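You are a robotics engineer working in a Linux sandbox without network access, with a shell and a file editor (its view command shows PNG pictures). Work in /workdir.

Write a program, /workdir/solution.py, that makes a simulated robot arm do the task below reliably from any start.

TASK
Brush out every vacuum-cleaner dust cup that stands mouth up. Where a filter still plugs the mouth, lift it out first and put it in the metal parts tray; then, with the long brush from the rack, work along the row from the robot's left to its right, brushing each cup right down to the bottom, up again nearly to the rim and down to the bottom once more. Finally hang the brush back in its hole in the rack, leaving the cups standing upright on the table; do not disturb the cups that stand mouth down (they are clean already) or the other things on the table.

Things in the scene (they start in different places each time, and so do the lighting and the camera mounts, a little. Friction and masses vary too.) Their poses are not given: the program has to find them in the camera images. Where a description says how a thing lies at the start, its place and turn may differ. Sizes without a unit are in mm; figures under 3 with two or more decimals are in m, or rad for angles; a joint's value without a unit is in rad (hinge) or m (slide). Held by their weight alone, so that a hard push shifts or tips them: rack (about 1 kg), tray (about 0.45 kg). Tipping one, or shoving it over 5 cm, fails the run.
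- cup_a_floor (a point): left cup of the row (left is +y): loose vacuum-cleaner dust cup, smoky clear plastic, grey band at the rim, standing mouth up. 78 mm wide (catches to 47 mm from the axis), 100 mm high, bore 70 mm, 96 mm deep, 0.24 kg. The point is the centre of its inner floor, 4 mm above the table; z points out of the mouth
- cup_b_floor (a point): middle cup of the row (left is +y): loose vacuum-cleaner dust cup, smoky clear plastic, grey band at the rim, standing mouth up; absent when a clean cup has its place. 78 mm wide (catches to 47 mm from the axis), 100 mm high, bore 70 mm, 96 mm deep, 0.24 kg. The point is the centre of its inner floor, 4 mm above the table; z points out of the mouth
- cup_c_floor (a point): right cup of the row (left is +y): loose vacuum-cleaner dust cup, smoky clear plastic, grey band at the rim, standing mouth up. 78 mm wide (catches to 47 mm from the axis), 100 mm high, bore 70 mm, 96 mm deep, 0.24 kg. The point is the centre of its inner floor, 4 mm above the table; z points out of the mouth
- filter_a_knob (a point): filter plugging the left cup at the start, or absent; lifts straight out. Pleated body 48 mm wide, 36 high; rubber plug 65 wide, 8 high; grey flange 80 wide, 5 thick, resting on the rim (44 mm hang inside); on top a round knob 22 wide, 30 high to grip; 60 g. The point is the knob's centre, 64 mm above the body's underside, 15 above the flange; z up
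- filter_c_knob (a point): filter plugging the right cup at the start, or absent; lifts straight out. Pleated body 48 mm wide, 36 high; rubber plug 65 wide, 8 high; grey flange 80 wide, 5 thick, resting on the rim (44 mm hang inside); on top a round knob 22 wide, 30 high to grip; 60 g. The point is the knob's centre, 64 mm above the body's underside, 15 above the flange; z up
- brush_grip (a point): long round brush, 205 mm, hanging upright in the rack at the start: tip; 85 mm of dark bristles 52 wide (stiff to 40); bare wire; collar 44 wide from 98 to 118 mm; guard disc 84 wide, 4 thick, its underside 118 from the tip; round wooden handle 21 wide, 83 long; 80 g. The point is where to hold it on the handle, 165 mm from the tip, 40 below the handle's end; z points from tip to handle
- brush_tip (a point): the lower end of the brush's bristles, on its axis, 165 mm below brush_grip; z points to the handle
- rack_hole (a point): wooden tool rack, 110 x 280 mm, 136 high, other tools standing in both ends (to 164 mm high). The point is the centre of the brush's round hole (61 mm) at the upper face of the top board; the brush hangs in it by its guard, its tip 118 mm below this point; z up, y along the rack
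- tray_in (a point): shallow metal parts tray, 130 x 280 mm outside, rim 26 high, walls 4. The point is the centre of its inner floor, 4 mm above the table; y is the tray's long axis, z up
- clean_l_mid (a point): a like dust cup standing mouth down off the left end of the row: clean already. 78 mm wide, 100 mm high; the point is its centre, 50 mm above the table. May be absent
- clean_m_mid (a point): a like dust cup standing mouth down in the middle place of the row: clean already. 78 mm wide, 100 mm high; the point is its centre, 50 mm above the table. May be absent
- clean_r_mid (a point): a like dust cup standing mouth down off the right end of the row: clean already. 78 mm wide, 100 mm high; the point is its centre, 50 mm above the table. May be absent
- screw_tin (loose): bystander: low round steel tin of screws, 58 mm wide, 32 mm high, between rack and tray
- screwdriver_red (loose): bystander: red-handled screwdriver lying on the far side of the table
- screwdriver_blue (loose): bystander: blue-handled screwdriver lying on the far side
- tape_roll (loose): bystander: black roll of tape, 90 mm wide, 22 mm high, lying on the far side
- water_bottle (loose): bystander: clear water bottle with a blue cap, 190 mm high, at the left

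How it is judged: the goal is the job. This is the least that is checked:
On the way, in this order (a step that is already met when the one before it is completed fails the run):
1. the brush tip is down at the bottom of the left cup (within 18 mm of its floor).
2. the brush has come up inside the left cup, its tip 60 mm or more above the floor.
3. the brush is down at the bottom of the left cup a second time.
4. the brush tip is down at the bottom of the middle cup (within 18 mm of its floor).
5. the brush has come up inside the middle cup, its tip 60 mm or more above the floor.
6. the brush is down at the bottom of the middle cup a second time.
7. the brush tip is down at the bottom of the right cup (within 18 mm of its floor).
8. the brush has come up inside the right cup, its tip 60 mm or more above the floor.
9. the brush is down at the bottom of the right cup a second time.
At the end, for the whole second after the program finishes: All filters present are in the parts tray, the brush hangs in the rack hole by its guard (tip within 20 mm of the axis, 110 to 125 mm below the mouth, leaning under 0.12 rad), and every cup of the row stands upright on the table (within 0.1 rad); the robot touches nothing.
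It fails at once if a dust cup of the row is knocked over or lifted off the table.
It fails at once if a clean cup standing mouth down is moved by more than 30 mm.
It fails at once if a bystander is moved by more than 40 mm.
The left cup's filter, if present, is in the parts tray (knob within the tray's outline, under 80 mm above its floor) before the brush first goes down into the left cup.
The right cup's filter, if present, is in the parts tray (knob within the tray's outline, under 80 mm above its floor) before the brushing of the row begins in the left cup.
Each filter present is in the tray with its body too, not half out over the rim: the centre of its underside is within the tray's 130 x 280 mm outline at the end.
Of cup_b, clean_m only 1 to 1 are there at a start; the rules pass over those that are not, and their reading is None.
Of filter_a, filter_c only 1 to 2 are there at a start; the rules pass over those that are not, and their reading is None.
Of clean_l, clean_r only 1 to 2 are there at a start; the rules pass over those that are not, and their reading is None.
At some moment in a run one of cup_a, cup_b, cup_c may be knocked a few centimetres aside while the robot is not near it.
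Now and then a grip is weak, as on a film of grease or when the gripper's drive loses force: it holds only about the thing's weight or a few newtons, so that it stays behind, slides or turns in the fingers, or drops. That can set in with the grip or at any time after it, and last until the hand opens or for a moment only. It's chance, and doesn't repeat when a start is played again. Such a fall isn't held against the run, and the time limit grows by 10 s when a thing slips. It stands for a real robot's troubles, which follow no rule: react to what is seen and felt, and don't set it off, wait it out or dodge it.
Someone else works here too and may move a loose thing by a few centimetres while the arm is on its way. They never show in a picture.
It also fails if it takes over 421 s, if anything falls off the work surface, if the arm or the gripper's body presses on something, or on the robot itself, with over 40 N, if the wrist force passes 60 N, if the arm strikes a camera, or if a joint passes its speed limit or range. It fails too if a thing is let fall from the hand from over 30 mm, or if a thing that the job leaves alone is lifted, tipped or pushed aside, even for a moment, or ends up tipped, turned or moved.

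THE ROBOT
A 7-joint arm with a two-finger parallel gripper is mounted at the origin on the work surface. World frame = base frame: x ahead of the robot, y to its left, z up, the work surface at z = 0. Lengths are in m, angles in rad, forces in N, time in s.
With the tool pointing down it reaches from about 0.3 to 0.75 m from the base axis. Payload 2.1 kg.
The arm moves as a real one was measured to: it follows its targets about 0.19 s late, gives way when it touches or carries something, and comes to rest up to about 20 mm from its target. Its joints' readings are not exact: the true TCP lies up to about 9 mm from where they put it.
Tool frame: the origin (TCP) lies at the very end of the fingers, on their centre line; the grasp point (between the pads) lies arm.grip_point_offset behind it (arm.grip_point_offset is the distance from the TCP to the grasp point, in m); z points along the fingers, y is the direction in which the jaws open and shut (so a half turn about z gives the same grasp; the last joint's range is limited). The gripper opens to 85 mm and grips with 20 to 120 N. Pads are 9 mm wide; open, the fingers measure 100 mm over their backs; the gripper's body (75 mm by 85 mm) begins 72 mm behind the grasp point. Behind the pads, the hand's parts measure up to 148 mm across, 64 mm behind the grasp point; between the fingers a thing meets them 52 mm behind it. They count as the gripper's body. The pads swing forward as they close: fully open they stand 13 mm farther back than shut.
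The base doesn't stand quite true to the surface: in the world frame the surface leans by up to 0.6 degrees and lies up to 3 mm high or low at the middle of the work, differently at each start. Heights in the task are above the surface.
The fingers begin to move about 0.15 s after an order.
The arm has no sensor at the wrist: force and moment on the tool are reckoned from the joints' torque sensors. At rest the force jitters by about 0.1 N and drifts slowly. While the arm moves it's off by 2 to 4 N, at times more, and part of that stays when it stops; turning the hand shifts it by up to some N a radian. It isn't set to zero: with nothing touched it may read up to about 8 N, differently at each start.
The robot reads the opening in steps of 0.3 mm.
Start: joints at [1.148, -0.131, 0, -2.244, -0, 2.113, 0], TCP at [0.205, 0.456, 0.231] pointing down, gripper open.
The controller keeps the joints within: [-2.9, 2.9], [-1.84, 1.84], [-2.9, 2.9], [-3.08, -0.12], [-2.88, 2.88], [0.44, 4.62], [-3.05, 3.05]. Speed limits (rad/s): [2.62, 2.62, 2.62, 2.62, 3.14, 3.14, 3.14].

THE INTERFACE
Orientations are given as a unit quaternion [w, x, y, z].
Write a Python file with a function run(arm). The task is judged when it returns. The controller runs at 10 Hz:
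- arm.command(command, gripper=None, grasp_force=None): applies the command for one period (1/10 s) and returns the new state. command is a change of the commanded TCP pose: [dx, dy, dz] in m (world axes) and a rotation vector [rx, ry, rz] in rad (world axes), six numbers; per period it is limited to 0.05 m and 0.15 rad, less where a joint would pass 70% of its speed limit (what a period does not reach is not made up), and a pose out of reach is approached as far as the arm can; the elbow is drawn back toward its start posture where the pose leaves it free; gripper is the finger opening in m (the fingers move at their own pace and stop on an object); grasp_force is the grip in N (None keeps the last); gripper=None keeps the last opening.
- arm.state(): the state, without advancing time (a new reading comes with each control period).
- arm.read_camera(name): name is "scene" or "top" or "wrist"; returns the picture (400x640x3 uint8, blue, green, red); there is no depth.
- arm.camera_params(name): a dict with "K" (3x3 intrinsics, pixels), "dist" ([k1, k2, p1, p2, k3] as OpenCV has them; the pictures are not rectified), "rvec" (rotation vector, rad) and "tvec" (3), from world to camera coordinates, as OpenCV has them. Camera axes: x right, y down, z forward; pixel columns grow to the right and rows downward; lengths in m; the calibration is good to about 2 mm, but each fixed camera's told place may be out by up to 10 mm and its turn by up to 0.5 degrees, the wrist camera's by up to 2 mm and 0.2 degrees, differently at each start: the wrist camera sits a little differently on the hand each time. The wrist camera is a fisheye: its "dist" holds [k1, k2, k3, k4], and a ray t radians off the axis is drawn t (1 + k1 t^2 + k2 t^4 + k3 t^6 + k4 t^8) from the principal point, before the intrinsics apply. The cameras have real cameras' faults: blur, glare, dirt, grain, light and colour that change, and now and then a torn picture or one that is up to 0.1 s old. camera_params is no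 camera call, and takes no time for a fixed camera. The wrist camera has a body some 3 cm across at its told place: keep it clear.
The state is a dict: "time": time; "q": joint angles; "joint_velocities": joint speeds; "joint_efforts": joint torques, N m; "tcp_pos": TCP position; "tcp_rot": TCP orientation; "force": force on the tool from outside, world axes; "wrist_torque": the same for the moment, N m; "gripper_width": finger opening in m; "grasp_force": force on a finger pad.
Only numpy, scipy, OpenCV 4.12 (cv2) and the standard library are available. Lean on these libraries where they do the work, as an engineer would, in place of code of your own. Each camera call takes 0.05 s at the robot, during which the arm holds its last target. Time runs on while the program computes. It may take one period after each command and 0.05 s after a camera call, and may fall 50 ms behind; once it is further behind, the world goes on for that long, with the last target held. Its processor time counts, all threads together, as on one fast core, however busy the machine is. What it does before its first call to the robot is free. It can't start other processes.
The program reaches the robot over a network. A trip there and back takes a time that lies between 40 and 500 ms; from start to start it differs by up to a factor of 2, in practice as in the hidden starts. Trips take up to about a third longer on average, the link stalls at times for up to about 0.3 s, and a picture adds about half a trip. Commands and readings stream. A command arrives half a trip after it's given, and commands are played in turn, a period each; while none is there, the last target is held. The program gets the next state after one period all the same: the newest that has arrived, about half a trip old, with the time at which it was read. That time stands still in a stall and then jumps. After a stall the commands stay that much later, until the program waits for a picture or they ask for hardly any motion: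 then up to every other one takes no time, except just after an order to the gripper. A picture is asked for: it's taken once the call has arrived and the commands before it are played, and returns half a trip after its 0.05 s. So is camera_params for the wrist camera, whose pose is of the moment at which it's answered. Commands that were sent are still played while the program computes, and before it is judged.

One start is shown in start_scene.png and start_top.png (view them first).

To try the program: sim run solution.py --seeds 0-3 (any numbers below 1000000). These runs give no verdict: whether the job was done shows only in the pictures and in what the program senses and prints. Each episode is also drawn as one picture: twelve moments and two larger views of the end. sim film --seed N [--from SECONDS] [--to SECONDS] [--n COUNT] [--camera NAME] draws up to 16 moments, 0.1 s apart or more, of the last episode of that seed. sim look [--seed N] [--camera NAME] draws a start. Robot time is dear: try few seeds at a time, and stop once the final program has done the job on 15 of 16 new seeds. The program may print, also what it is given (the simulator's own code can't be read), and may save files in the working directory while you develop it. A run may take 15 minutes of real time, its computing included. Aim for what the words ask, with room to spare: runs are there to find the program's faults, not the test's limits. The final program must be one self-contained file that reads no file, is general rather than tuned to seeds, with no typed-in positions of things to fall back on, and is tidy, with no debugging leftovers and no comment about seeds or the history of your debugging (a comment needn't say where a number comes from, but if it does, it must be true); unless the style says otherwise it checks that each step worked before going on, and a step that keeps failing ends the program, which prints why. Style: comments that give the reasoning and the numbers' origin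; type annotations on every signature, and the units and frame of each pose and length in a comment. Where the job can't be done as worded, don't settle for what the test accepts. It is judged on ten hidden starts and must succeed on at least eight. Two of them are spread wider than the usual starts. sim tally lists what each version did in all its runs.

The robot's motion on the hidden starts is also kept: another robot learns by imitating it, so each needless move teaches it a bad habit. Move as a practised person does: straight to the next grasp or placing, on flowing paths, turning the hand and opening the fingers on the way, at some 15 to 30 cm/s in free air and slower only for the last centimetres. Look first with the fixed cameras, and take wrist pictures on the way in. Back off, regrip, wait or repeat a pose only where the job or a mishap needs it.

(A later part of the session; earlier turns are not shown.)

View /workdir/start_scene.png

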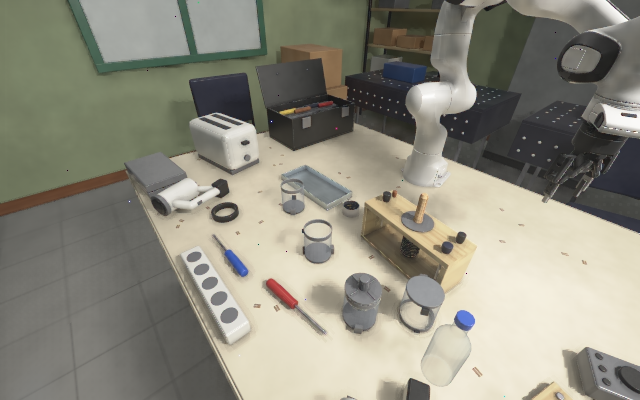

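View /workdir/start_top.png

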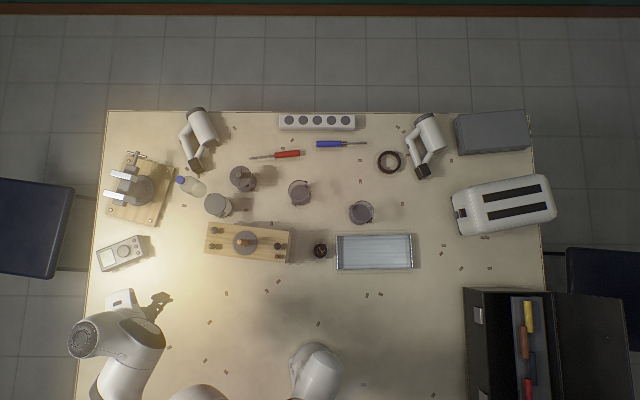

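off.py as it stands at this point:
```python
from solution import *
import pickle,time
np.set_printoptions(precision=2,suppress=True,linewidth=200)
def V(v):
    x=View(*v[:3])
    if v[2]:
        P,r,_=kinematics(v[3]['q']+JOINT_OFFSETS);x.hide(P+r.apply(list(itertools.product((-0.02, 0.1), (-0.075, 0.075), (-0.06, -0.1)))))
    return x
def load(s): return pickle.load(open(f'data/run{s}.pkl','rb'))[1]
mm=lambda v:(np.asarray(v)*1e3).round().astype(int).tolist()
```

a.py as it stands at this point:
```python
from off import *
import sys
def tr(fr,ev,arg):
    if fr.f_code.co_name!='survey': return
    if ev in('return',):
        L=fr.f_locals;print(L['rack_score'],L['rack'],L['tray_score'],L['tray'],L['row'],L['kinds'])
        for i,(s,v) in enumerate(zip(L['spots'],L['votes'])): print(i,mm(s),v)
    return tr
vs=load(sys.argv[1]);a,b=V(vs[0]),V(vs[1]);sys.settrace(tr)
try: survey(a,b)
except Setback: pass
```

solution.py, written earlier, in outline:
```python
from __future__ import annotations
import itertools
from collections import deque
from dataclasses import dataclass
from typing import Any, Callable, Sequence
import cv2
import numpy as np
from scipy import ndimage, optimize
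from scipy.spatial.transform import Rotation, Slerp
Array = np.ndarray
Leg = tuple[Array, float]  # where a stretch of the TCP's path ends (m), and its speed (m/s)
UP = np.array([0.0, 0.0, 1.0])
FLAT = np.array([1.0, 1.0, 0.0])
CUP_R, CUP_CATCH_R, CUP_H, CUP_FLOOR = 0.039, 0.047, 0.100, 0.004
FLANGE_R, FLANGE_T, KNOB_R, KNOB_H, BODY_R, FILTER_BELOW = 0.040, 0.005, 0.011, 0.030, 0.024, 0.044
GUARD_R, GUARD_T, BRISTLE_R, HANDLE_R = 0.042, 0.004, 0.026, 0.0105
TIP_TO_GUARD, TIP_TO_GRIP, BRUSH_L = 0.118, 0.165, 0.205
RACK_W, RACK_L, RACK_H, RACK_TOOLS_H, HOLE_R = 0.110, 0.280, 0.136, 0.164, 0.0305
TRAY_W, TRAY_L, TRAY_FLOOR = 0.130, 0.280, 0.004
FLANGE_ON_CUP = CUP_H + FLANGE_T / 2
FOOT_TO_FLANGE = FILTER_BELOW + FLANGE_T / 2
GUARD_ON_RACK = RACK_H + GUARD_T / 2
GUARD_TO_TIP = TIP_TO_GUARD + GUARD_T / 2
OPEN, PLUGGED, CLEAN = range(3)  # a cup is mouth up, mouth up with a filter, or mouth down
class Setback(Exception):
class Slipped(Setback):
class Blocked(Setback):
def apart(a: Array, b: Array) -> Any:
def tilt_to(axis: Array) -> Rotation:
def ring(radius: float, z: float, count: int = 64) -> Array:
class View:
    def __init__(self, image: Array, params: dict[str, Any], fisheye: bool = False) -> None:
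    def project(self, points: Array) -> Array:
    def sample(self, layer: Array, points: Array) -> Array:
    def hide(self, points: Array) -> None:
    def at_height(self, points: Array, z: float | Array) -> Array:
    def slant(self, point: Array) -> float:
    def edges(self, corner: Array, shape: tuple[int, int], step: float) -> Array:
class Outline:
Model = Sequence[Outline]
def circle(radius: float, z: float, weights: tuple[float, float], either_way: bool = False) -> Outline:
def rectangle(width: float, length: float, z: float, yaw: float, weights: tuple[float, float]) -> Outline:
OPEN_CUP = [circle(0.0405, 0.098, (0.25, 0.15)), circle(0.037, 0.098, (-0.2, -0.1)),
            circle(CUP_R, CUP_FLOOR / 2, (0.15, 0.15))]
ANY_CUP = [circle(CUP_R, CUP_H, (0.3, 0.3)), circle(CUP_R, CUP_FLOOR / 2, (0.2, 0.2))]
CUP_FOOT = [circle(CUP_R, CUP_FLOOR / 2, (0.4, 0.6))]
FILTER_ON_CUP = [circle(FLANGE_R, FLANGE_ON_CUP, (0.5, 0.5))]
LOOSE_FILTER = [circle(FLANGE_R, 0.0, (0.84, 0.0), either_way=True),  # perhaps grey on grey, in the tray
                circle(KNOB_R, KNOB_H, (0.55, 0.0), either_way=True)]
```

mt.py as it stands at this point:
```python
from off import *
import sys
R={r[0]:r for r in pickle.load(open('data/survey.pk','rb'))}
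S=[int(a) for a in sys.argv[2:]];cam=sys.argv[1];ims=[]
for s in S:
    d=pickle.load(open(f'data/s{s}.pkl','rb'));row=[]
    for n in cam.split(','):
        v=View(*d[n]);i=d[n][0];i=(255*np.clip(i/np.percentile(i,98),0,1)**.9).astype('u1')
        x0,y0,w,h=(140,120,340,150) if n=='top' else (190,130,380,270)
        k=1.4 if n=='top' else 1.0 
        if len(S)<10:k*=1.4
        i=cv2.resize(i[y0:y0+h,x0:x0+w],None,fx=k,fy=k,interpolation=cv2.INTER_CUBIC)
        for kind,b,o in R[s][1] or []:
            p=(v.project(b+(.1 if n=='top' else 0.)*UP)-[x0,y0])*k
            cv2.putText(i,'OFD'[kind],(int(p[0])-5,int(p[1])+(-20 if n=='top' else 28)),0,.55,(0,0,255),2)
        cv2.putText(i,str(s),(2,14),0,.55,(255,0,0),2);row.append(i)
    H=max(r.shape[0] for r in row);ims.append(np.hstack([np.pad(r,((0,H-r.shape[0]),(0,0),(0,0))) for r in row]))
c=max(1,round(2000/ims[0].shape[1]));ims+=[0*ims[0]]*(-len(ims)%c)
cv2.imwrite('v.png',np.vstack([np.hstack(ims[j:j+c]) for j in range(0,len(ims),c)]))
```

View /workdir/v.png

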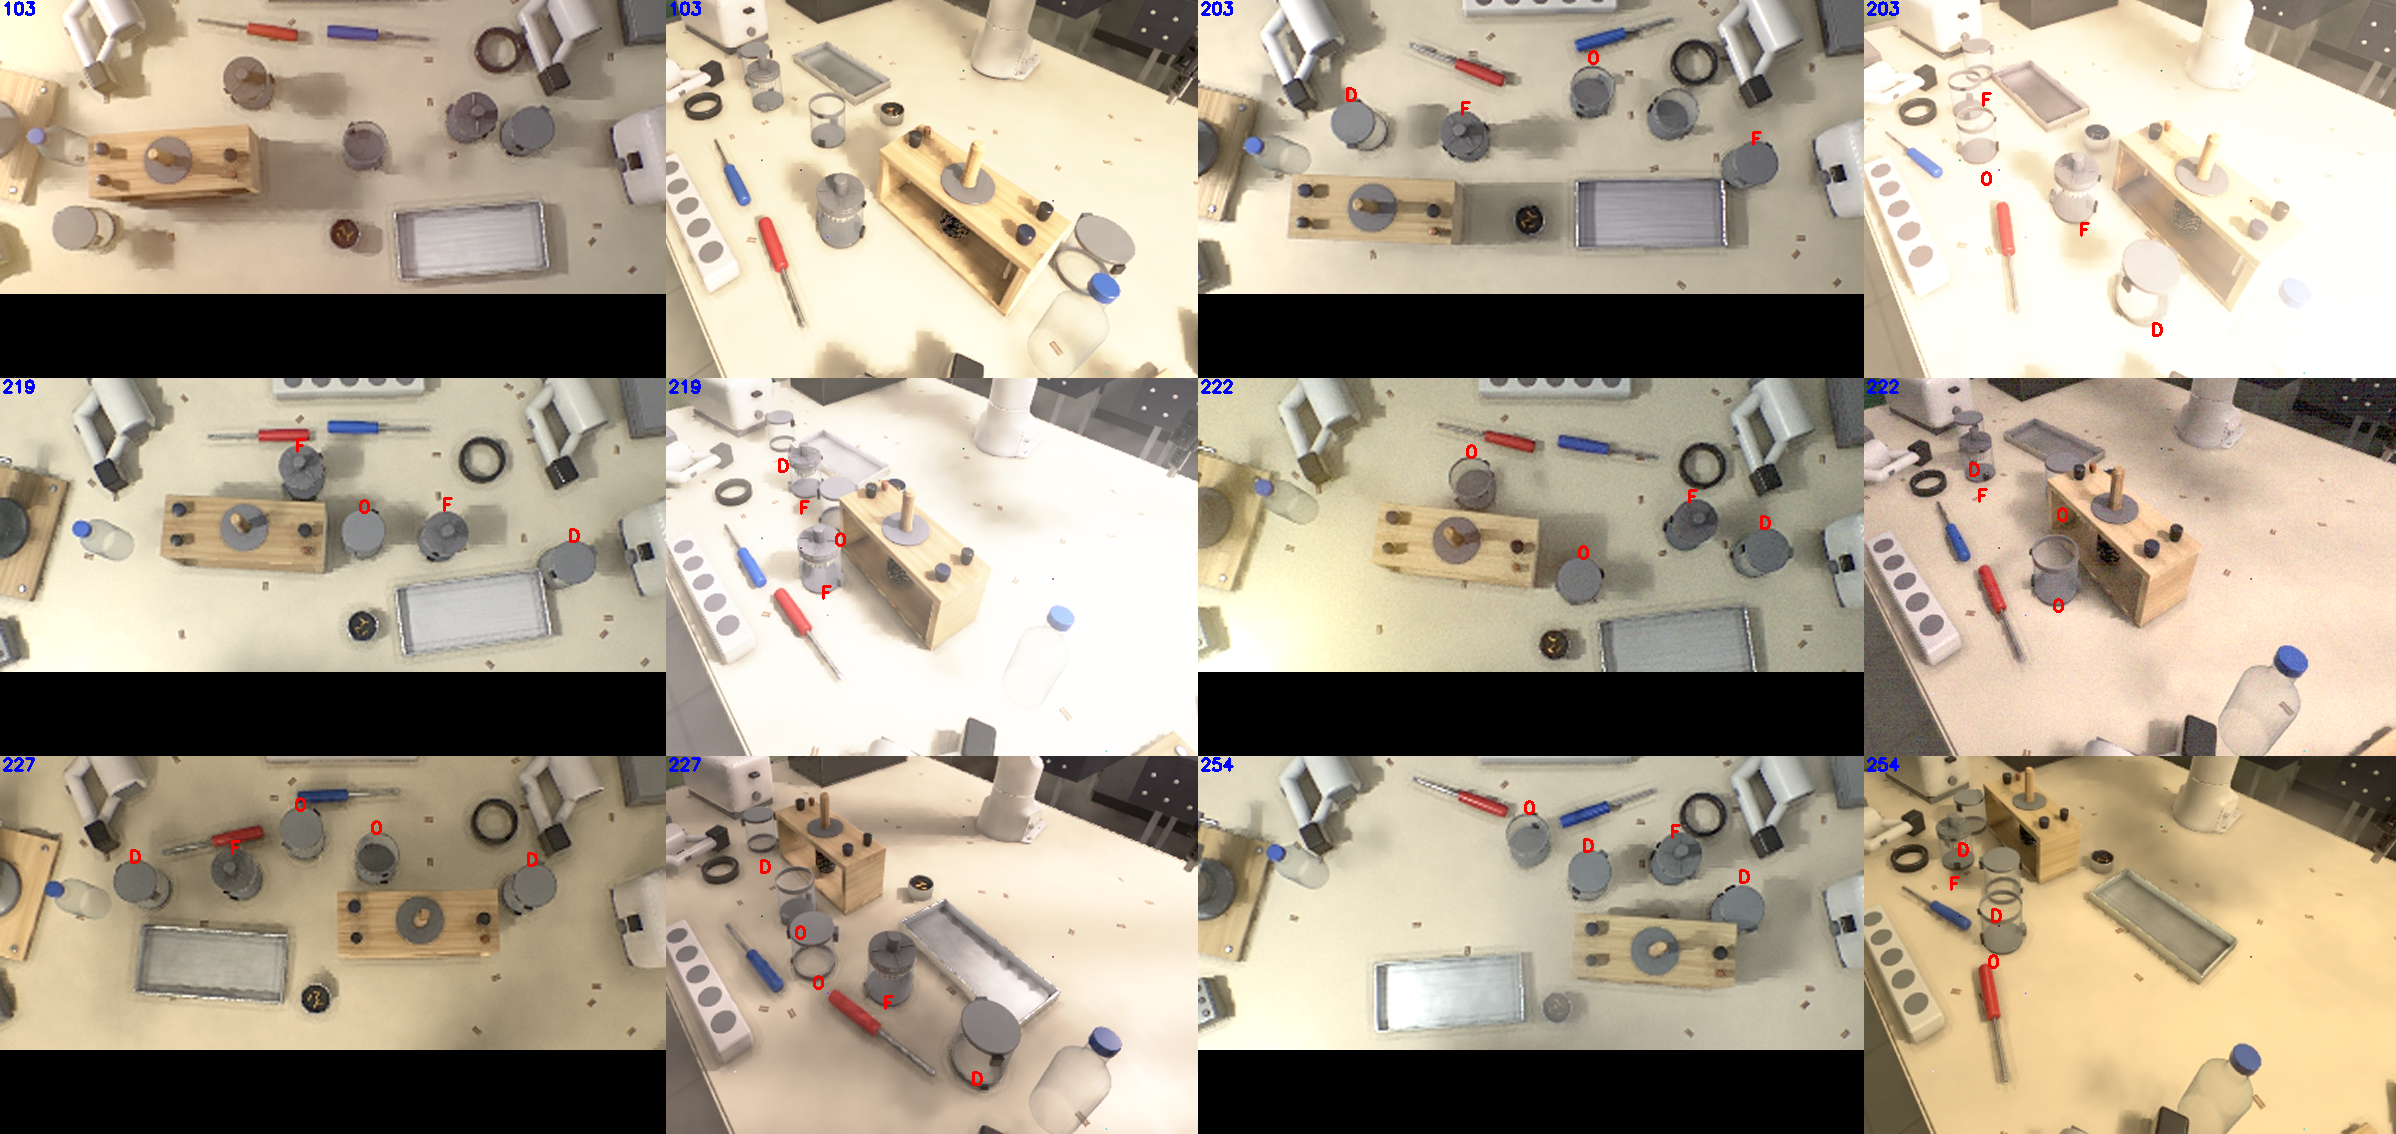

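```bash
cd /workdir && sed -i "s/(140,120,340,150) if n=='top'/(150,135,310,115) if n=='top'/; s/k=1.4 if n=='top'/k=1.6 if n=='top'/" mt.py; python3 mt.py top $(seq 200 235); cp v.png v0.png; python3 mt.py top $(seq 236 267); cp v.png v1.png; python3 mt.py top $(seq 268 299) 100 101 102; cp v.png v2.png
```

View /workdir/v0.png

View /workdir/v1.png

View /workdir/v2.png

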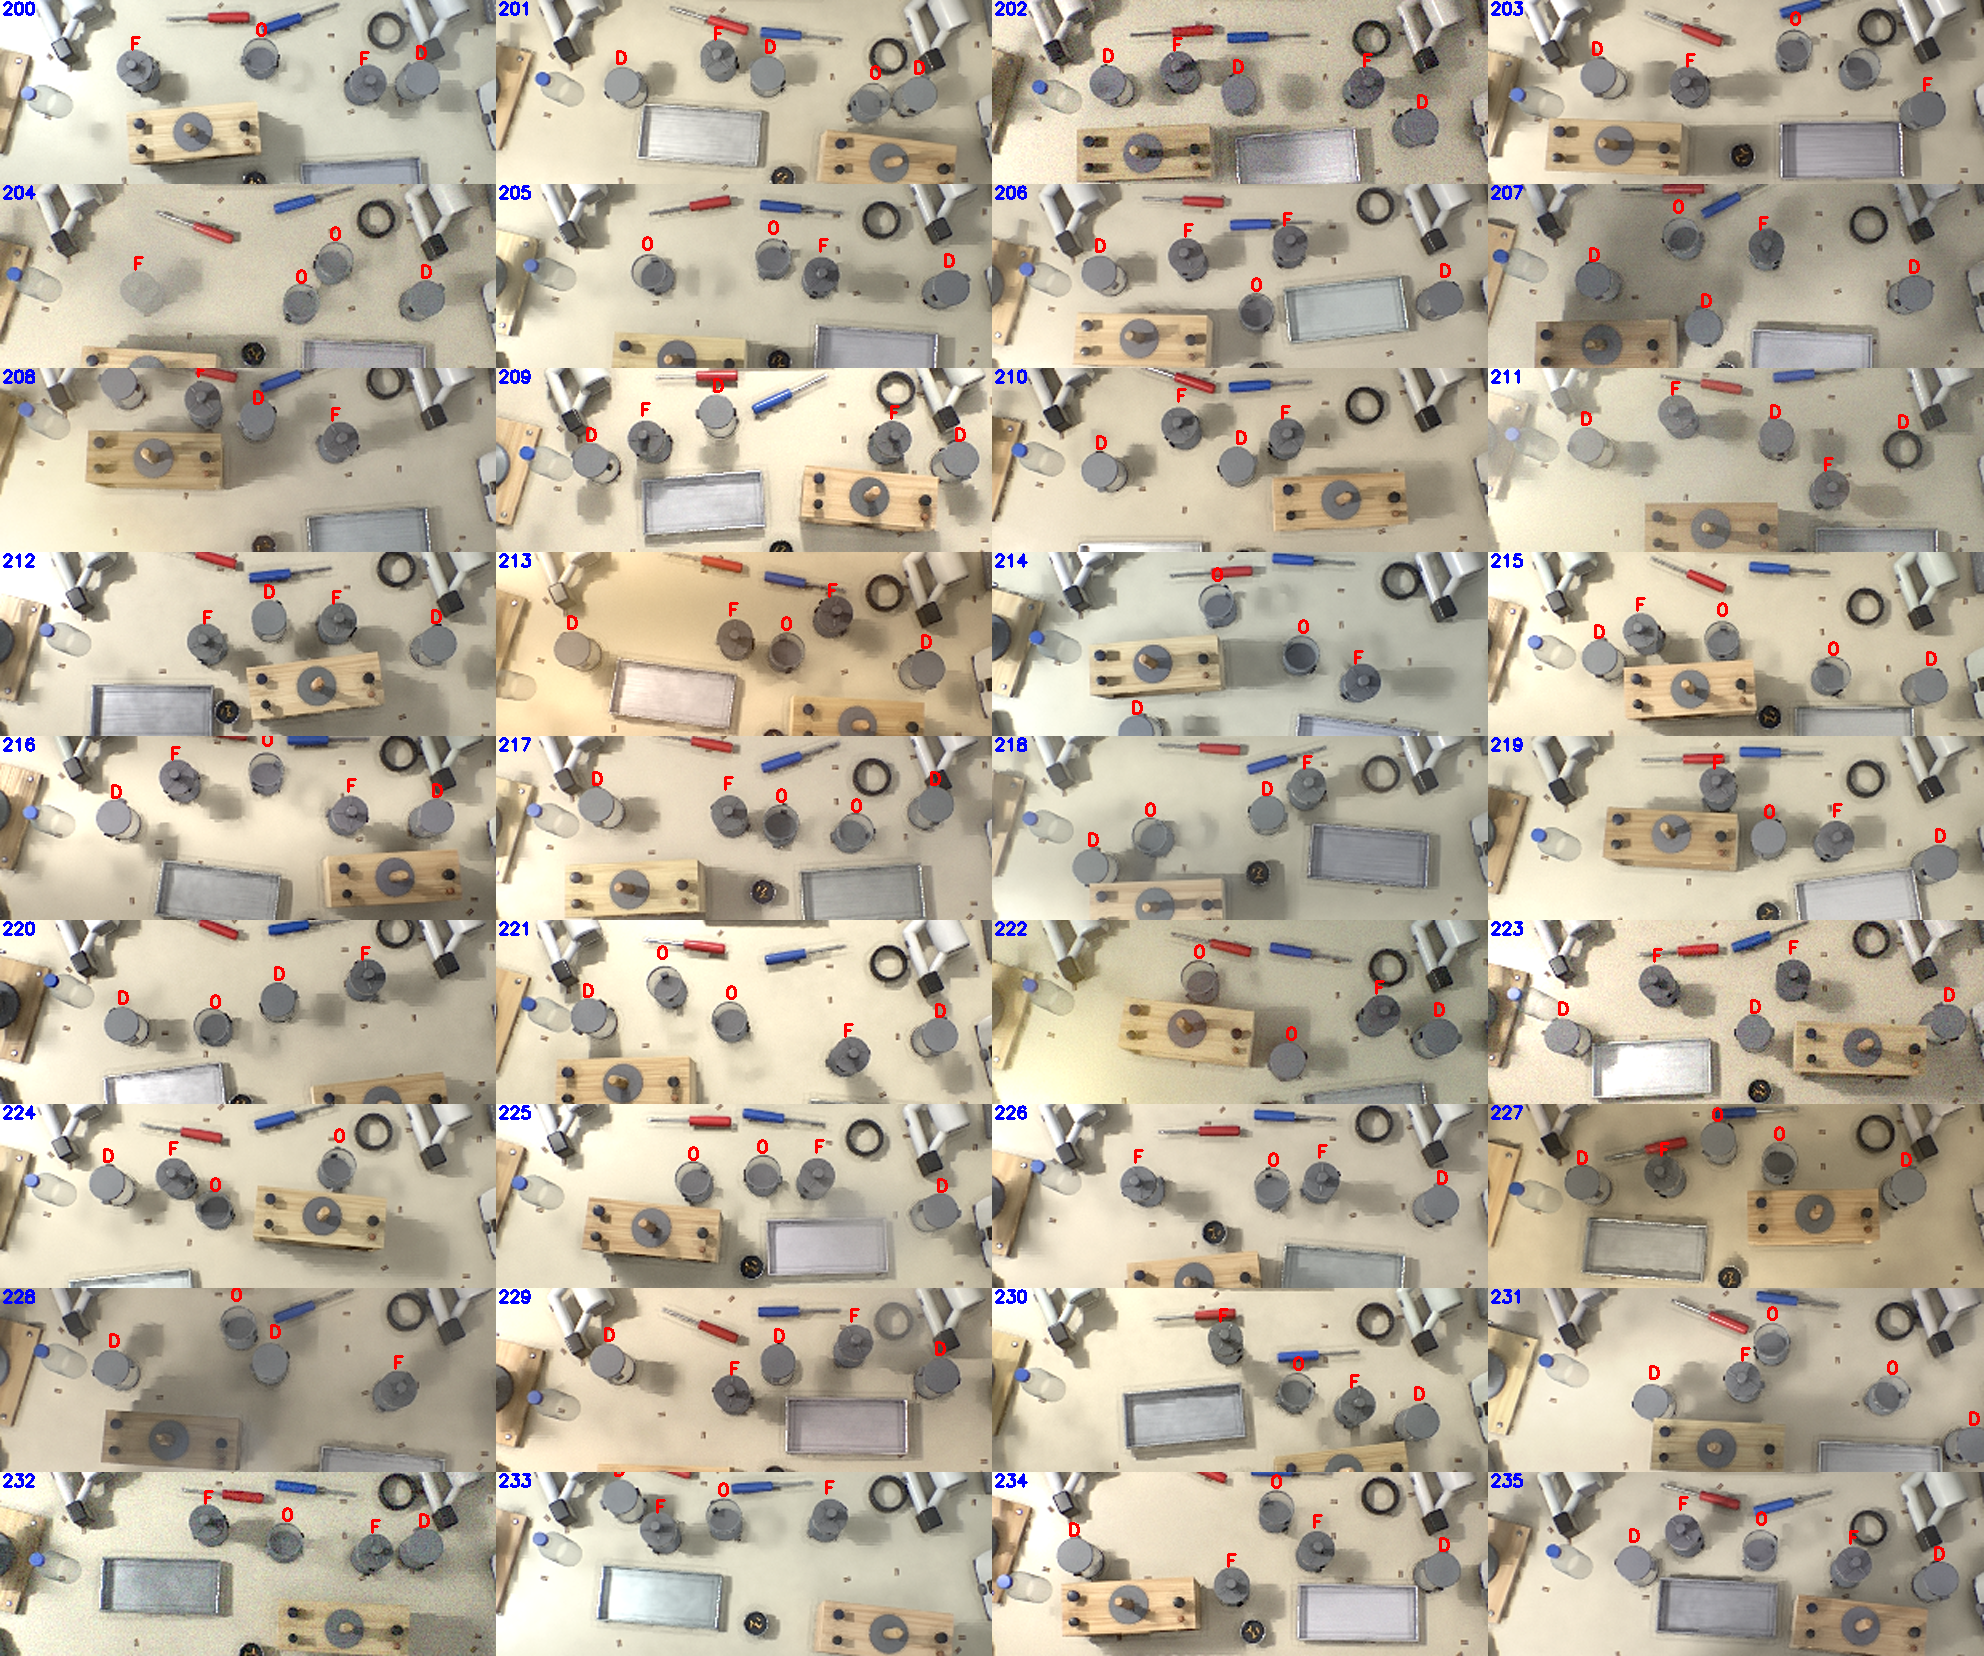

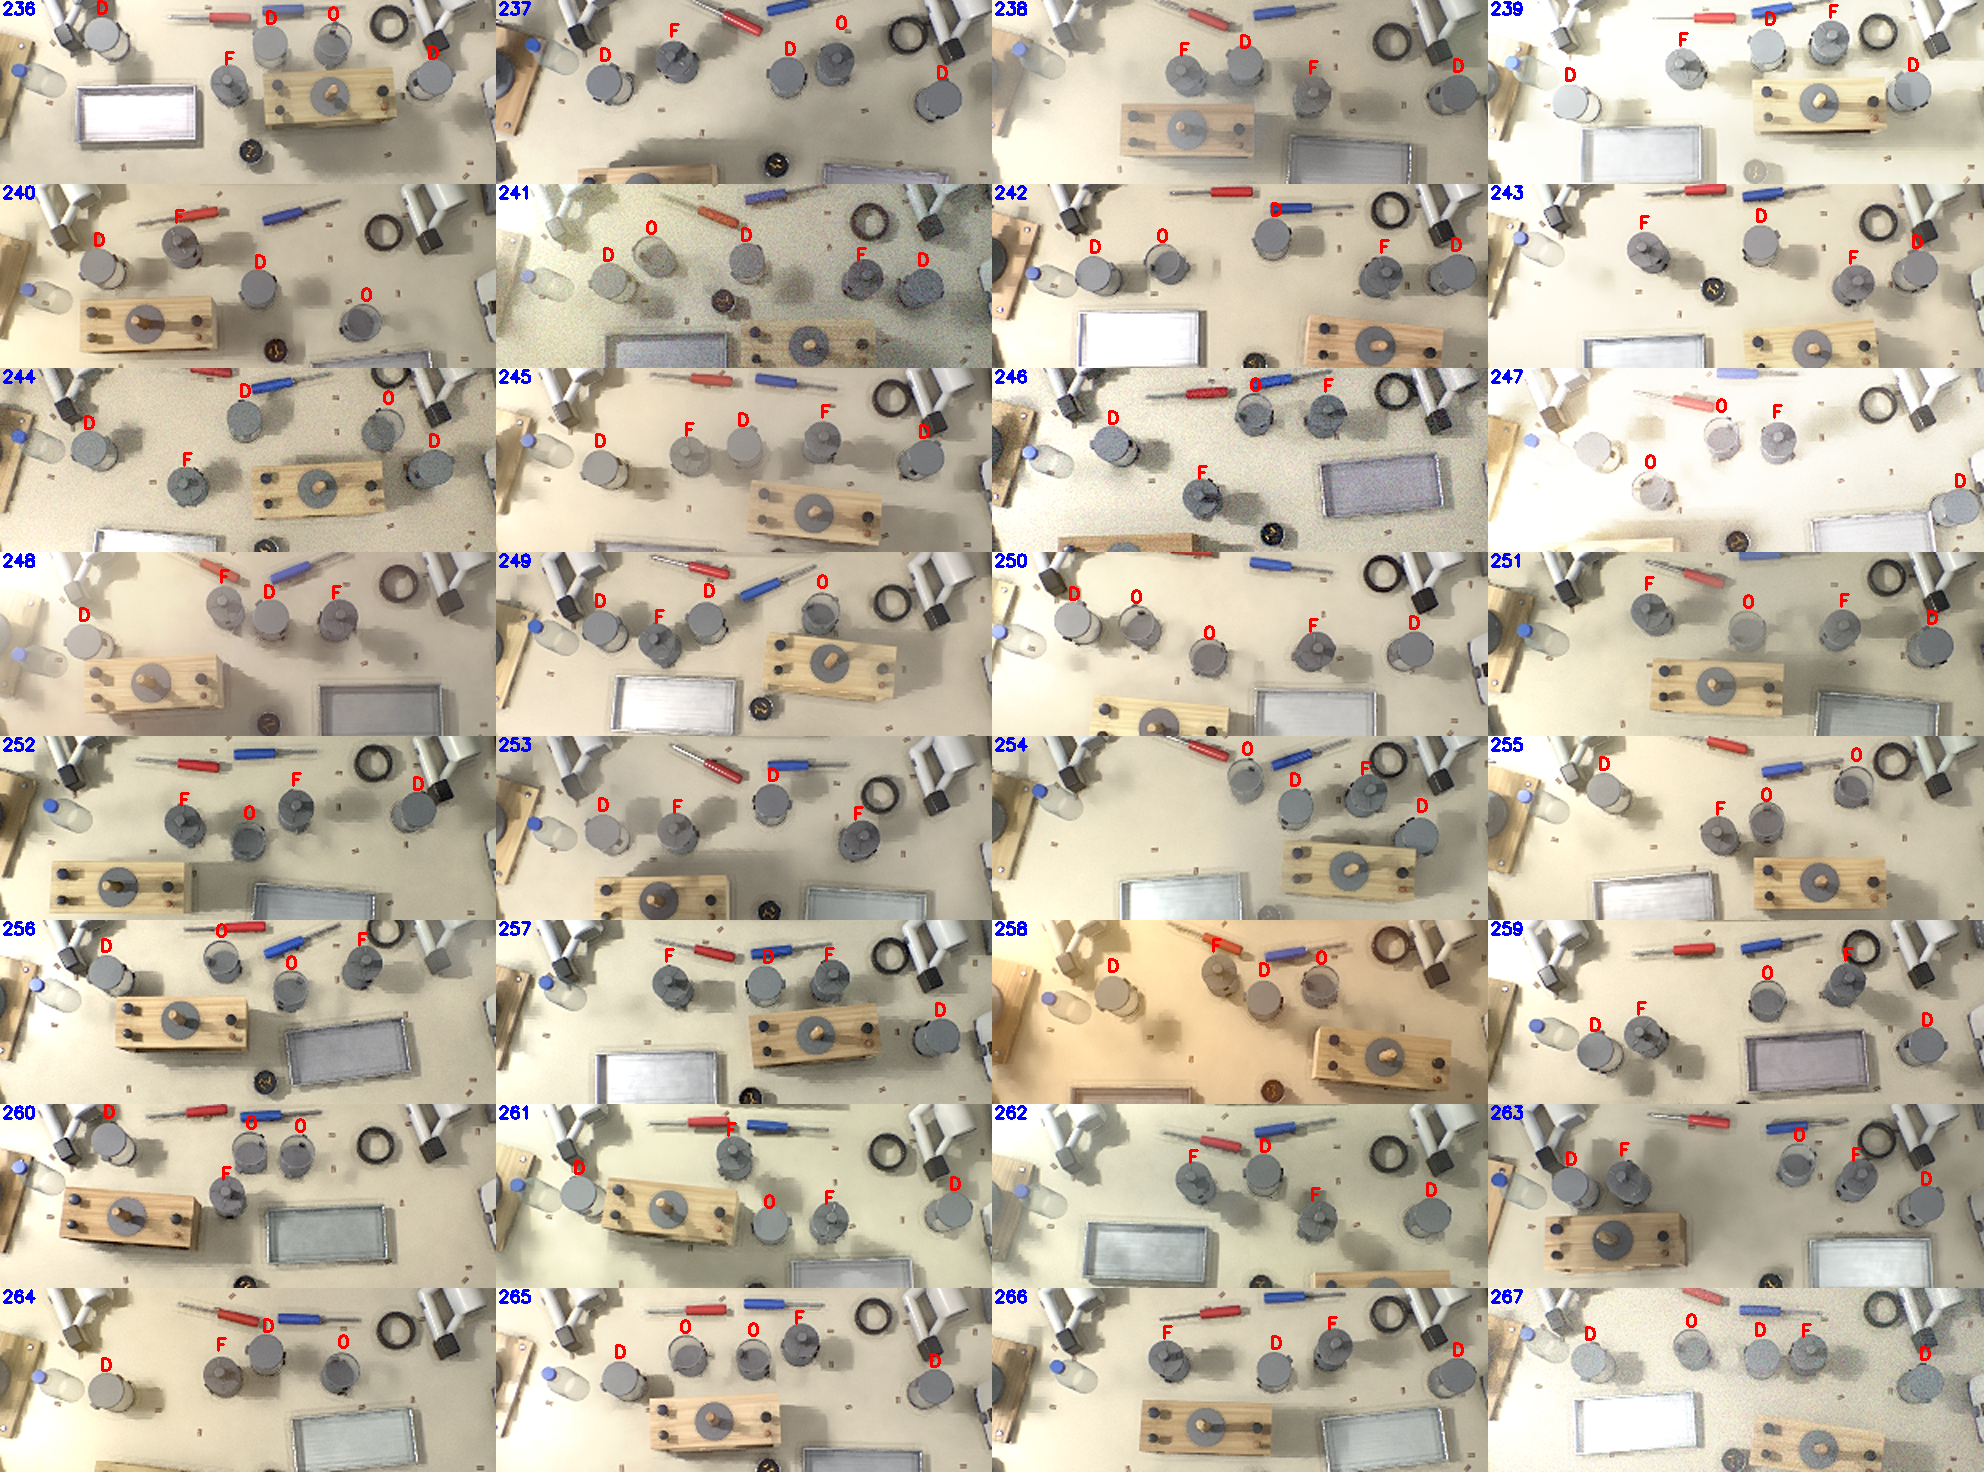

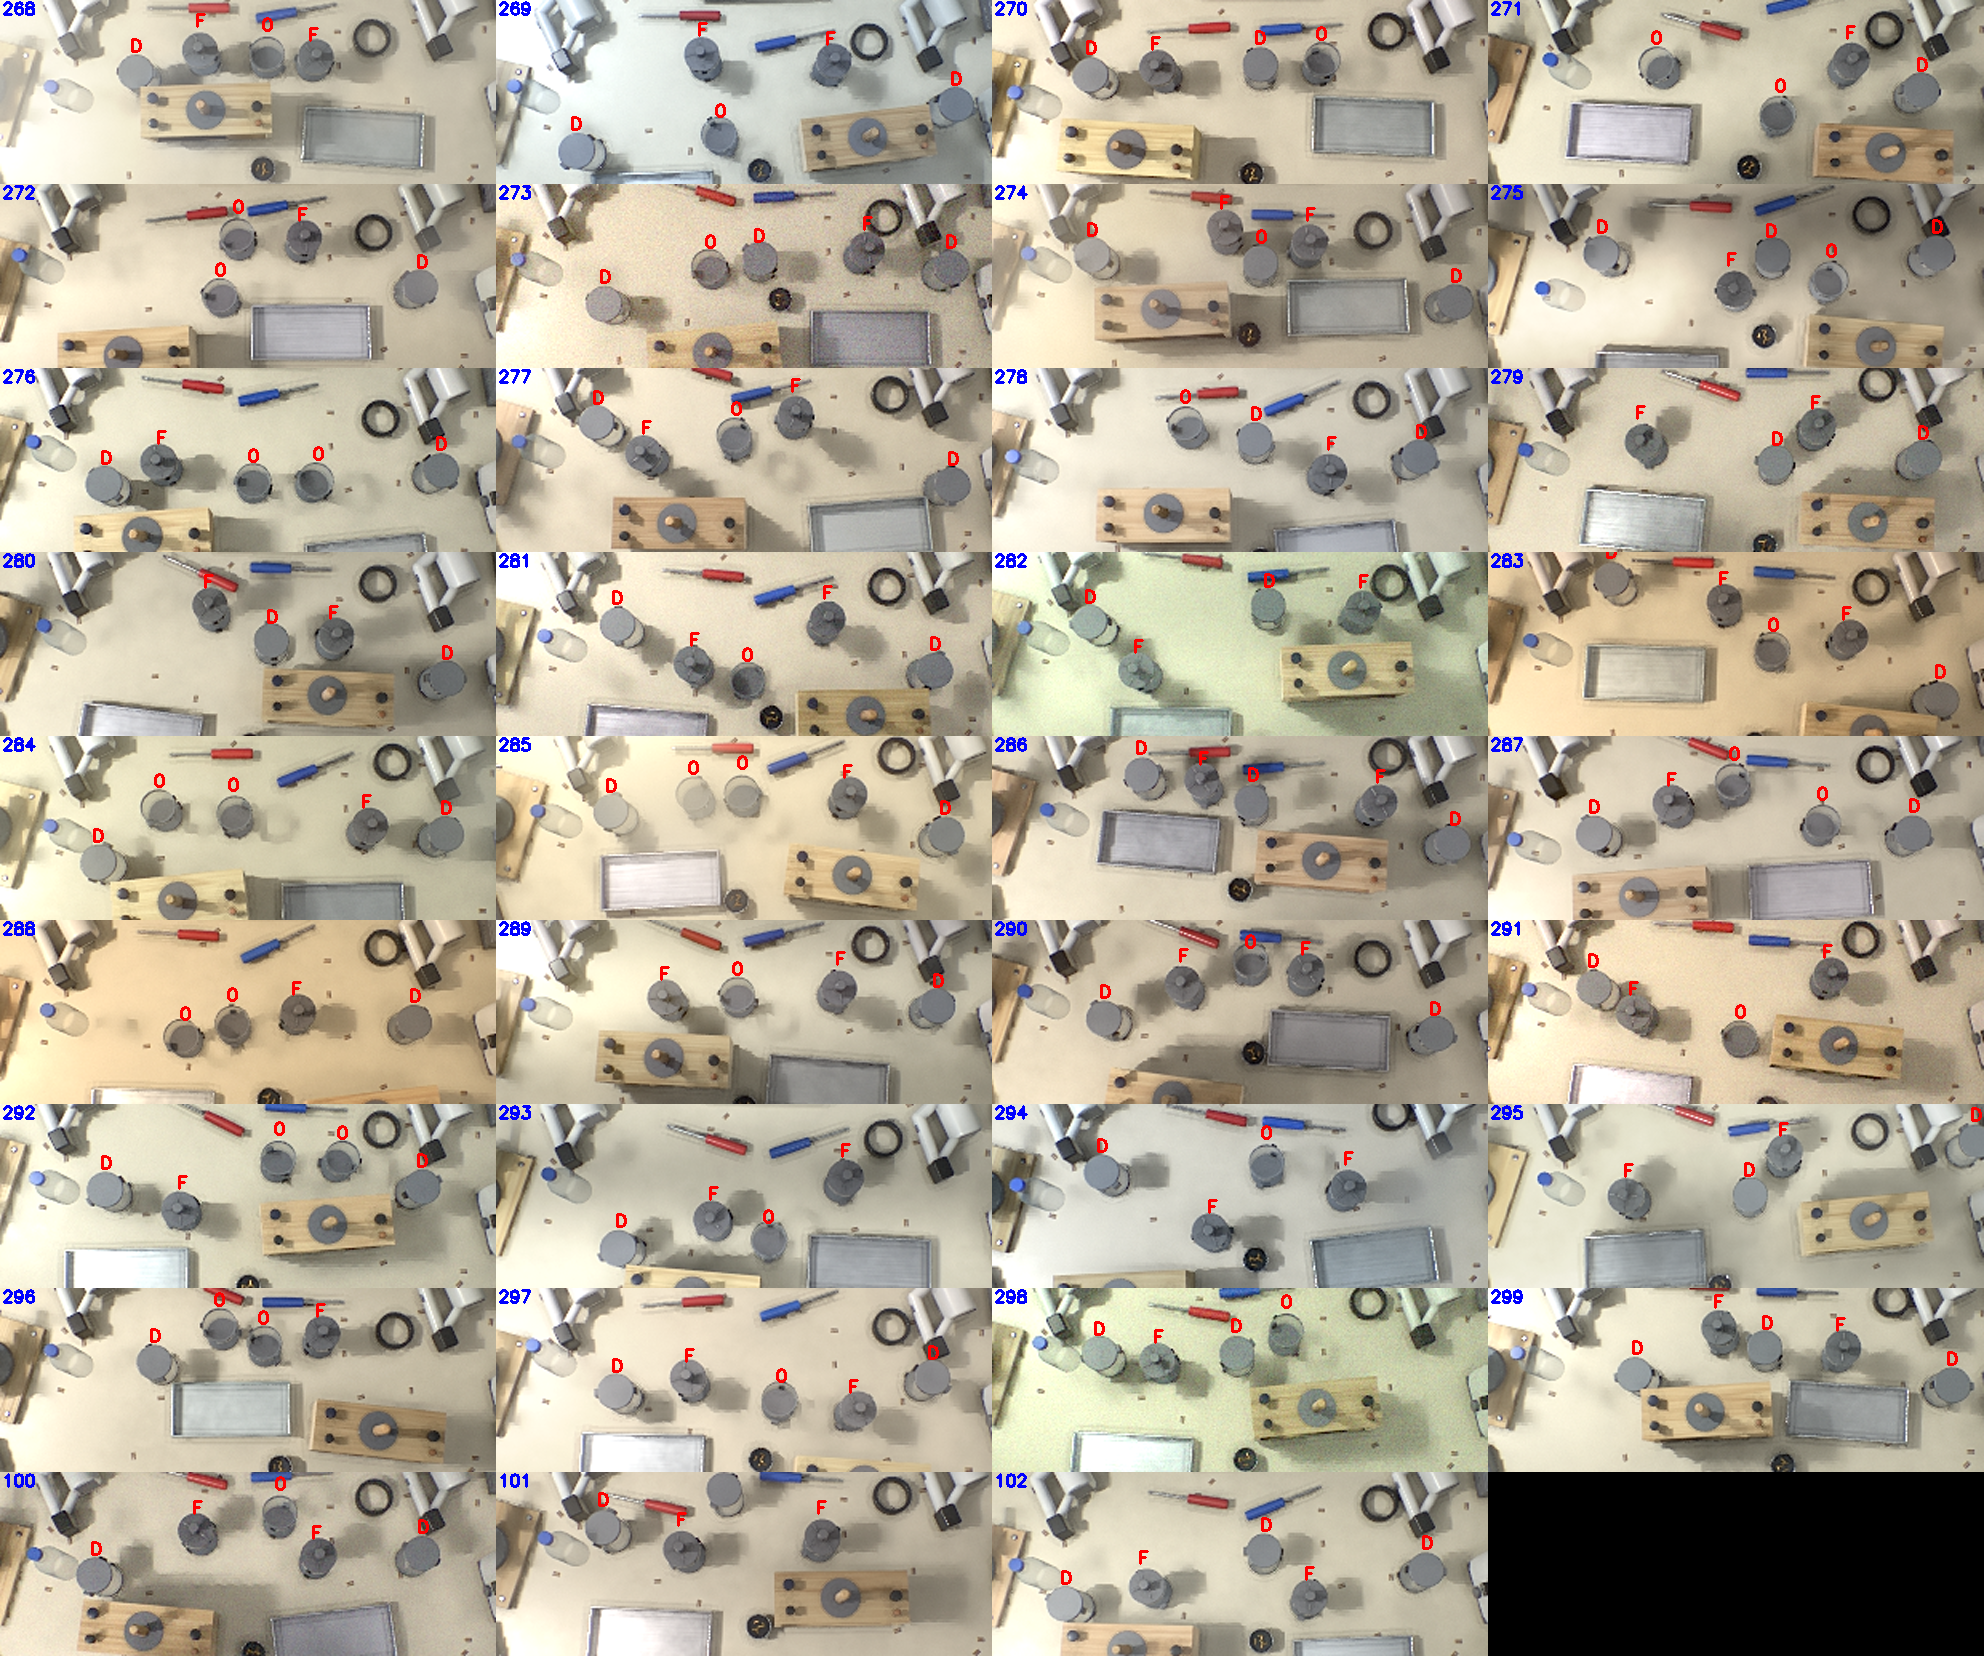

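```bash
cd /workdir && cat > a.py <<'P'
from off import *
R={r[0]:r for r in pickle.load(open('data/survey.pk','rb'))}
G={s:[[k,b] for k,b,o in r[1] or []] for s,r in R.items()}
def at(s,px,py,model=ANY_CUP):
    T=View(*pickle.load(open(f'data/s{s}.pkl','rb'))['top'])
    g=np.array([[x,y,.1] for x in np.arange(.3,.8,.002) for y in np.arange(-.6,.6,.002)])
    p=g[np.argmin(np.linalg.norm(T.project(g)-[px,py],axis=1))]*FLAT;print(s,mm(p));return p
f=lambda s,x,y,c,r:at(s,150+(x-496*c)/1.6,135+(y-184*r)/1.6)
for s in (219,222,227,261,274):
    i=1+(G[s][0][0]==2);assert G[s][i][0]==0;G[s][i][0]=2
G[211].pop()
G[203][3][0]=2;G[203].insert(3,[0,f(203,1861,68,3,0)])
G[237][3]=[1,f(237,836,61,1,0)]
G[247].insert(0,[2,f(247,1594,450,3,2)])
G[103]=[[2,np.array([.428,.489,0])],[1,at(103,267,161)],[0,np.array([.572,-.021,0])],[1,np.array([.623,-.225,0])],[2,np.array([.596,-.321,0])]]
pickle.dump(G,open('data/truth.pk','wb'))
for pl in range(-1,4):
    P=np.array([G[s][pl+(G[s][0][0]==2)][1] for s in G if 0<=pl+(G[s][0][0]==2)<len(G[s])]);print(pl,len(P),mm(P.min(0)),mm(P.max(0)),mm(P.mean(0)),mm(P.std(0)))
P
python3 a.py
cat > feat.py <<'P'
from off import *
import solution as S
from multiprocessing import Pool
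G=pickle.load(open('data/truth.pk','rb'));R={r[0]:r for r in pickle.load(open('data/survey.pk','rb'))}
def lik(view,base,slack):
    out=[]
    def comp(self,painting,strict=False):
        layers=cv2.split(cv2.resize(painting,tuple(self.size.tolist()),interpolation=cv2.INTER_AREA))
        m=[cv2.matchTemplate(p,self._detail(cv2.GaussianBlur(l,(0,0),b)),cv2.TM_CCOEFF_NORMED) for p,l,b in zip(self.patches,layers,(.8,1.2))]
        out.append([m[0].max(),m[1].max(),(m[0]+m[1]).max()/2]);return 0,0
    S.Sketch.compare=comp;cup_likeness(view,base,slack)
    return np.array(out).T.ravel() if out else np.zeros(9)
GREYC=[circle(CUP_R,CUP_H,(.65,0)),circle(CUP_R,.002,(.35,0))]
def one(s):
    d=pickle.load(open(f'data/s{s}.pkl','rb'));T,C=View(*d['top']),View(*d['scene']);rack,tray=R[s][2:4]
    se=Search(T,BENCH_CENTRE,BENCH_REACH,.003);rows=[]
    for mi,m in enumerate((ANY_CUP,OPEN_CUP,GREYC)):
        for rank,(sc,p) in enumerate(se.peaks(m,20,.04)):
            if min(rack.distance(p),tray.distance(p))<.02: continue
            dd=[apart(p,b) for k,b in G[s]];i=np.argmin(dd);y=G[s][i][0] if dd[i]<.012 else 3 if dd[i]>.035 else -1
            r=T.sample(T.layers,p+np.array([ring(x,.1) for x in (.006,.012,.018,.024,.030,.036,.06,.07)]))[...,0]
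            ins=r[:5];con=np.median(r[6:])-np.median(ins)
            rows.append([s,mi,rank,i,y,dd[i],p[0],p[1],sc,ins.std(),con,np.median(r[5])-np.median(r[:3]),*lik(T,p,.004),*lik(C,p,.025)])
    return rows
if __name__=='__main__':
    X=np.array(sum(Pool(4).map(one,list(G)),[]));np.save('data/feat.npy',X)
P
python3 feat.py; cat > a.py <<'P'
from off import *
X=np.load('data/feat.npy');G=pickle.load(open('data/truth.pk','rb'))
for s in G:
    for i,(k,b) in enumerate(G[s]):
        r=X[(X[:,0]==s)&(X[:,3]==i)&(X[:,5]<.012)]
        best=[int(r[r[:,1]==m,2].min()) if (r[:,1]==m).any() else 99 for m in range(3)]
        if min(best[:2])>7 : print(s,i,k,best)
for y in range(4):
    r=X[X[:,4]==y];print(y,len(r))
    for q in (2,50,98): print('   ',np.percentile(r[:,8:],q,axis=0))
P
python3 a.py
```

```text
203 [648, -224, 0]
237 [652, -126, 0]
247 [624, 348, 0]
103 [688, 184, 0]
-1 108 [392, 243, 0] [761, 489, 0] [605, 356, 0] [59, 39, 0]
0 144 [494, 39, 0] [719, 291, 0] [634, 169, 0] [52, 64, 0]
1 144 [464, -102, 0] [743, 123, 0] [630, 8, 0] [53, 46, 0]
2 144 [494, -282, 0] [713, -36, 0] [630, -165, 0] [52, 57, 0]
3 109 [467, -507, 0] [731, -300, 0] [582, -385, 0] [42, 34, 0]
103 1 1 [99, 99, 4]
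237 3 1 [99, 99, 99]
247 0 2 [17, 18, 5]
0 331
    [ 0.33  0.04  0.25 -0.04  0.39  0.29  0.28  0.25  0.25  0.21  0.33  0.3   0.23  0.43  0.28  0.22  0.34  0.29  0.17  0.3   0.18  0.12]
    [0.71 0.14 0.54 0.15 0.6  0.57 0.49 0.77 0.72 0.57 0.68 0.62 0.51 0.63 0.44 0.37 0.6  0.5  0.35 0.59 0.44 0.33]
    [0.86 0.22 0.89 0.39 0.71 0.7  0.67 0.88 0.87 0.81 0.76 0.74 0.71 0.78 0.58 0.51 0.76 0.66 0.5  0.75 0.6  0.47]
1 453
    [ 0.28  0.07  0.26 -0.02  0.33  0.41  0.26  0.3   0.39  0.33  0.38  0.45  0.32  0.25  0.26  0.24  0.31  0.39  0.3   0.29  0.34  0.27]
    [0.64 0.14 0.57 0.11 0.55 0.69 0.56 0.67 0.84 0.71 0.59 0.74 0.62 0.49 0.57 0.46 0.56 0.66 0.53 0.5  0.59 0.46]
    [0.8  0.24 0.74 0.29 0.66 0.8  0.74 0.76 0.93 0.86 0.69 0.85 0.78 0.66 0.76 0.62 0.7  0.82 0.73 0.64 0.76 0.65]
2 765
    [ 0.23  0.01  0.05 -0.07  0.24  0.26  0.23  0.21  0.27  0.4   0.23  0.31  0.36  0.16  0.14  0.18  0.16  0.18  0.24  0.14  0.15  0.21]
    [ 0.58  0.02  0.34 -0.01  0.47  0.55  0.54  0.49  0.68  0.76  0.46  0.59  0.63  0.31  0.28  0.49  0.33  0.4   0.62  0.3   0.32  0.54]
    [0.76 0.06 0.5  0.03 0.62 0.75 0.72 0.65 0.85 0.89 0.6  0.75 0.77 0.51 0.54 0.72 0.57 0.68 0.81 0.51 0.59 0.73]
3 4478
    [ 0.13  0.03 -0.19 -1.08 -0.03  0.    0.01 -0.05 -0.08 -0.1   0.   -0.01 -0.    0.    0.    0.    0.    0.    0.    0.    0.    0.  ]
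    [0.35 0.23 0.23 0.06 0.18 0.18 0.18 0.15 0.12 0.14 0.14 0.12 0.13 0.18 0.17 0.18 0.18 0.17 0.18 0.14 0.13 0.14]
    [0.84 0.47 1.   0.95 0.44 0.46 0.43 0.39 0.32 0.33 0.38 0.34 0.32 0.33 0.31 0.47 0.39 0.38 0.4  0.29 0.27 0.37]
```

```bash
cd /workdir && cat > a.py <<'P'
from off import *
from scipy.special import logsumexp
X=np.load('data/feat.npy');G=pickle.load(open('data/truth.pk','rb'))
y=X[:,4].astype(int);ok=y>=0
tb,tw,tm,sb,sw,sm=[X[:,12+3*i:15+3*i] for i in range(6)]
tex=np.log(X[:,9]+.01)[:,None];rel=np.log((X[:,9]+.01)/(np.abs(X[:,10])+.1))[:,None]
E=np.eye(3)
def per(f): return [f*E[k] for k in range(3)]
one=np.ones((len(X),1))
ctr=lambda m:m-m.mean(1,keepdims=True)
sets={'base':[tm,sm]+per(one),
'ctr':[tm,sm,ctr(tm),ctr(sm)]+per(one),
'tex':[tm,sm,ctr(tm),ctr(sm),tex*E[2]]+per(one),
'tex3':[tm,sm,ctr(tm),ctr(sm)]+per(tex)+per(one),
'texnoctr':[tm,sm,tex*E[2]]+per(one),
'rel':[tm,sm,ctr(tm),ctr(sm),rel*E[2]]+per(one),
'sum':[tm+sm,ctr(tm+sm),tex*E[2]]+per(one),
'sep':[tb,tw,sb,sw,ctr(tb),ctr(tw),ctr(sb),ctr(sw),tex*E[2]]+per(one)}
def pick(L,s,mask):
    idx=np.flatnonzero((X[:,0]==s)&mask);idx=idx[np.argsort(-X[idx,7])]
    P=X[idx,6:8];v=L[idx]
    keep=[]
    for i in np.argsort(-v.max(1)):
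        if len(keep)<13 : keep.append(i)
    likely=np.sort(keep);D=np.linalg.norm(P[:,None]-P,axis=2)>.07;best=(-1e9,)
    for some in itertools.chain(itertools.combinations(likely,4),itertools.combinations(likely,5)):
        if all(D[a,b] for a,b in itertools.combinations(some,2)):
            for pat in ROWS:
                if len(pat)==len(some) and (t:=v[some,pat].sum())>best[0]: best=(t,some,pat)
    if len(best)==1: return False,0
    return len(best[1])==len(G[s]) and all(k==g[0] and np.linalg.norm(P[i]-g[1][:2])<.03 for i,k,g in zip(best[1],best[2],G[s])),v[best[1],best[2]].min()
for n,F in sets.items():
    F=np.stack(F,-1)
    def loss(w):
        L=np.c_[F[ok]@w,np.zeros(ok.sum())];return (logsumexp(L,1)-L[np.arange(len(L)),y[ok]]).sum()+.005*w@w
    r=optimize.minimize(loss,np.zeros(F.shape[-1]));L=F@r.x
    res={s:pick(L,s,np.ones(len(X),bool)) for s in G}
    print(n,round(r.fun),r.x.round(1),'bad',[s for s in G if not res[s][0]],'min',np.sort([res[s][1] for s in G])[:5])
P
python3 a.py
```

```text
base 180 [ 37.2  24.6 -22.9 -24.4 -22.8] bad [3, 12, 27, 103, 211, 237, 247, 290] min [-3.34 -2.82 -0.93 -0.78 -0.53]
ctr 175 [ 33.6  18.9   7.4   9.3 -20.4 -22.2 -20.5] bad [12, 27, 103, 211, 237, 247, 290] min [-3.72 -2.81 -1.17 -0.58 -0.45]
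tex 73 [ 32.   16.3   1.   24.   -5.2 -19.  -20.2 -32.8] bad [103, 237, 290] min [-3.12 -0.58  0.12  0.71  1.13]
tex3 71 [ 31.7  15.7   2.6  24.4  -0.4   1.4  -5.1 -19.6 -17.1 -32.6] bad [103, 211, 237, 290] min [-3.02 -0.36  0.57  0.7   1.06]
texnoctr 90 [ 33.5  25.1  -5.3 -21.5 -22.7 -35.3] bad [12, 103, 237, 290] min [-2.5  -0.21  0.23  0.58  0.77]
rel 97 [ 31.4  16.5  -2.4  28.9  -4.  -18.7 -19.6 -24.9] bad [103, 237, 290] min [-2.65 -0.39  0.4   0.54  0.71]
sum 87 [ 23.6  10.   -5.1 -18.2 -19.2 -31.4] bad [103, 237, 239, 290] min [-1.64 -1.57  0.33  0.69  1.08]
sep 64 [ 17.6  15.6  11.1   8.8  -4.1   0.8  10.5   8.9  -5.  -22.4 -22.9 -35.3] bad [237, 290] min [0.51 0.97 0.99 1.42 1.74]
```

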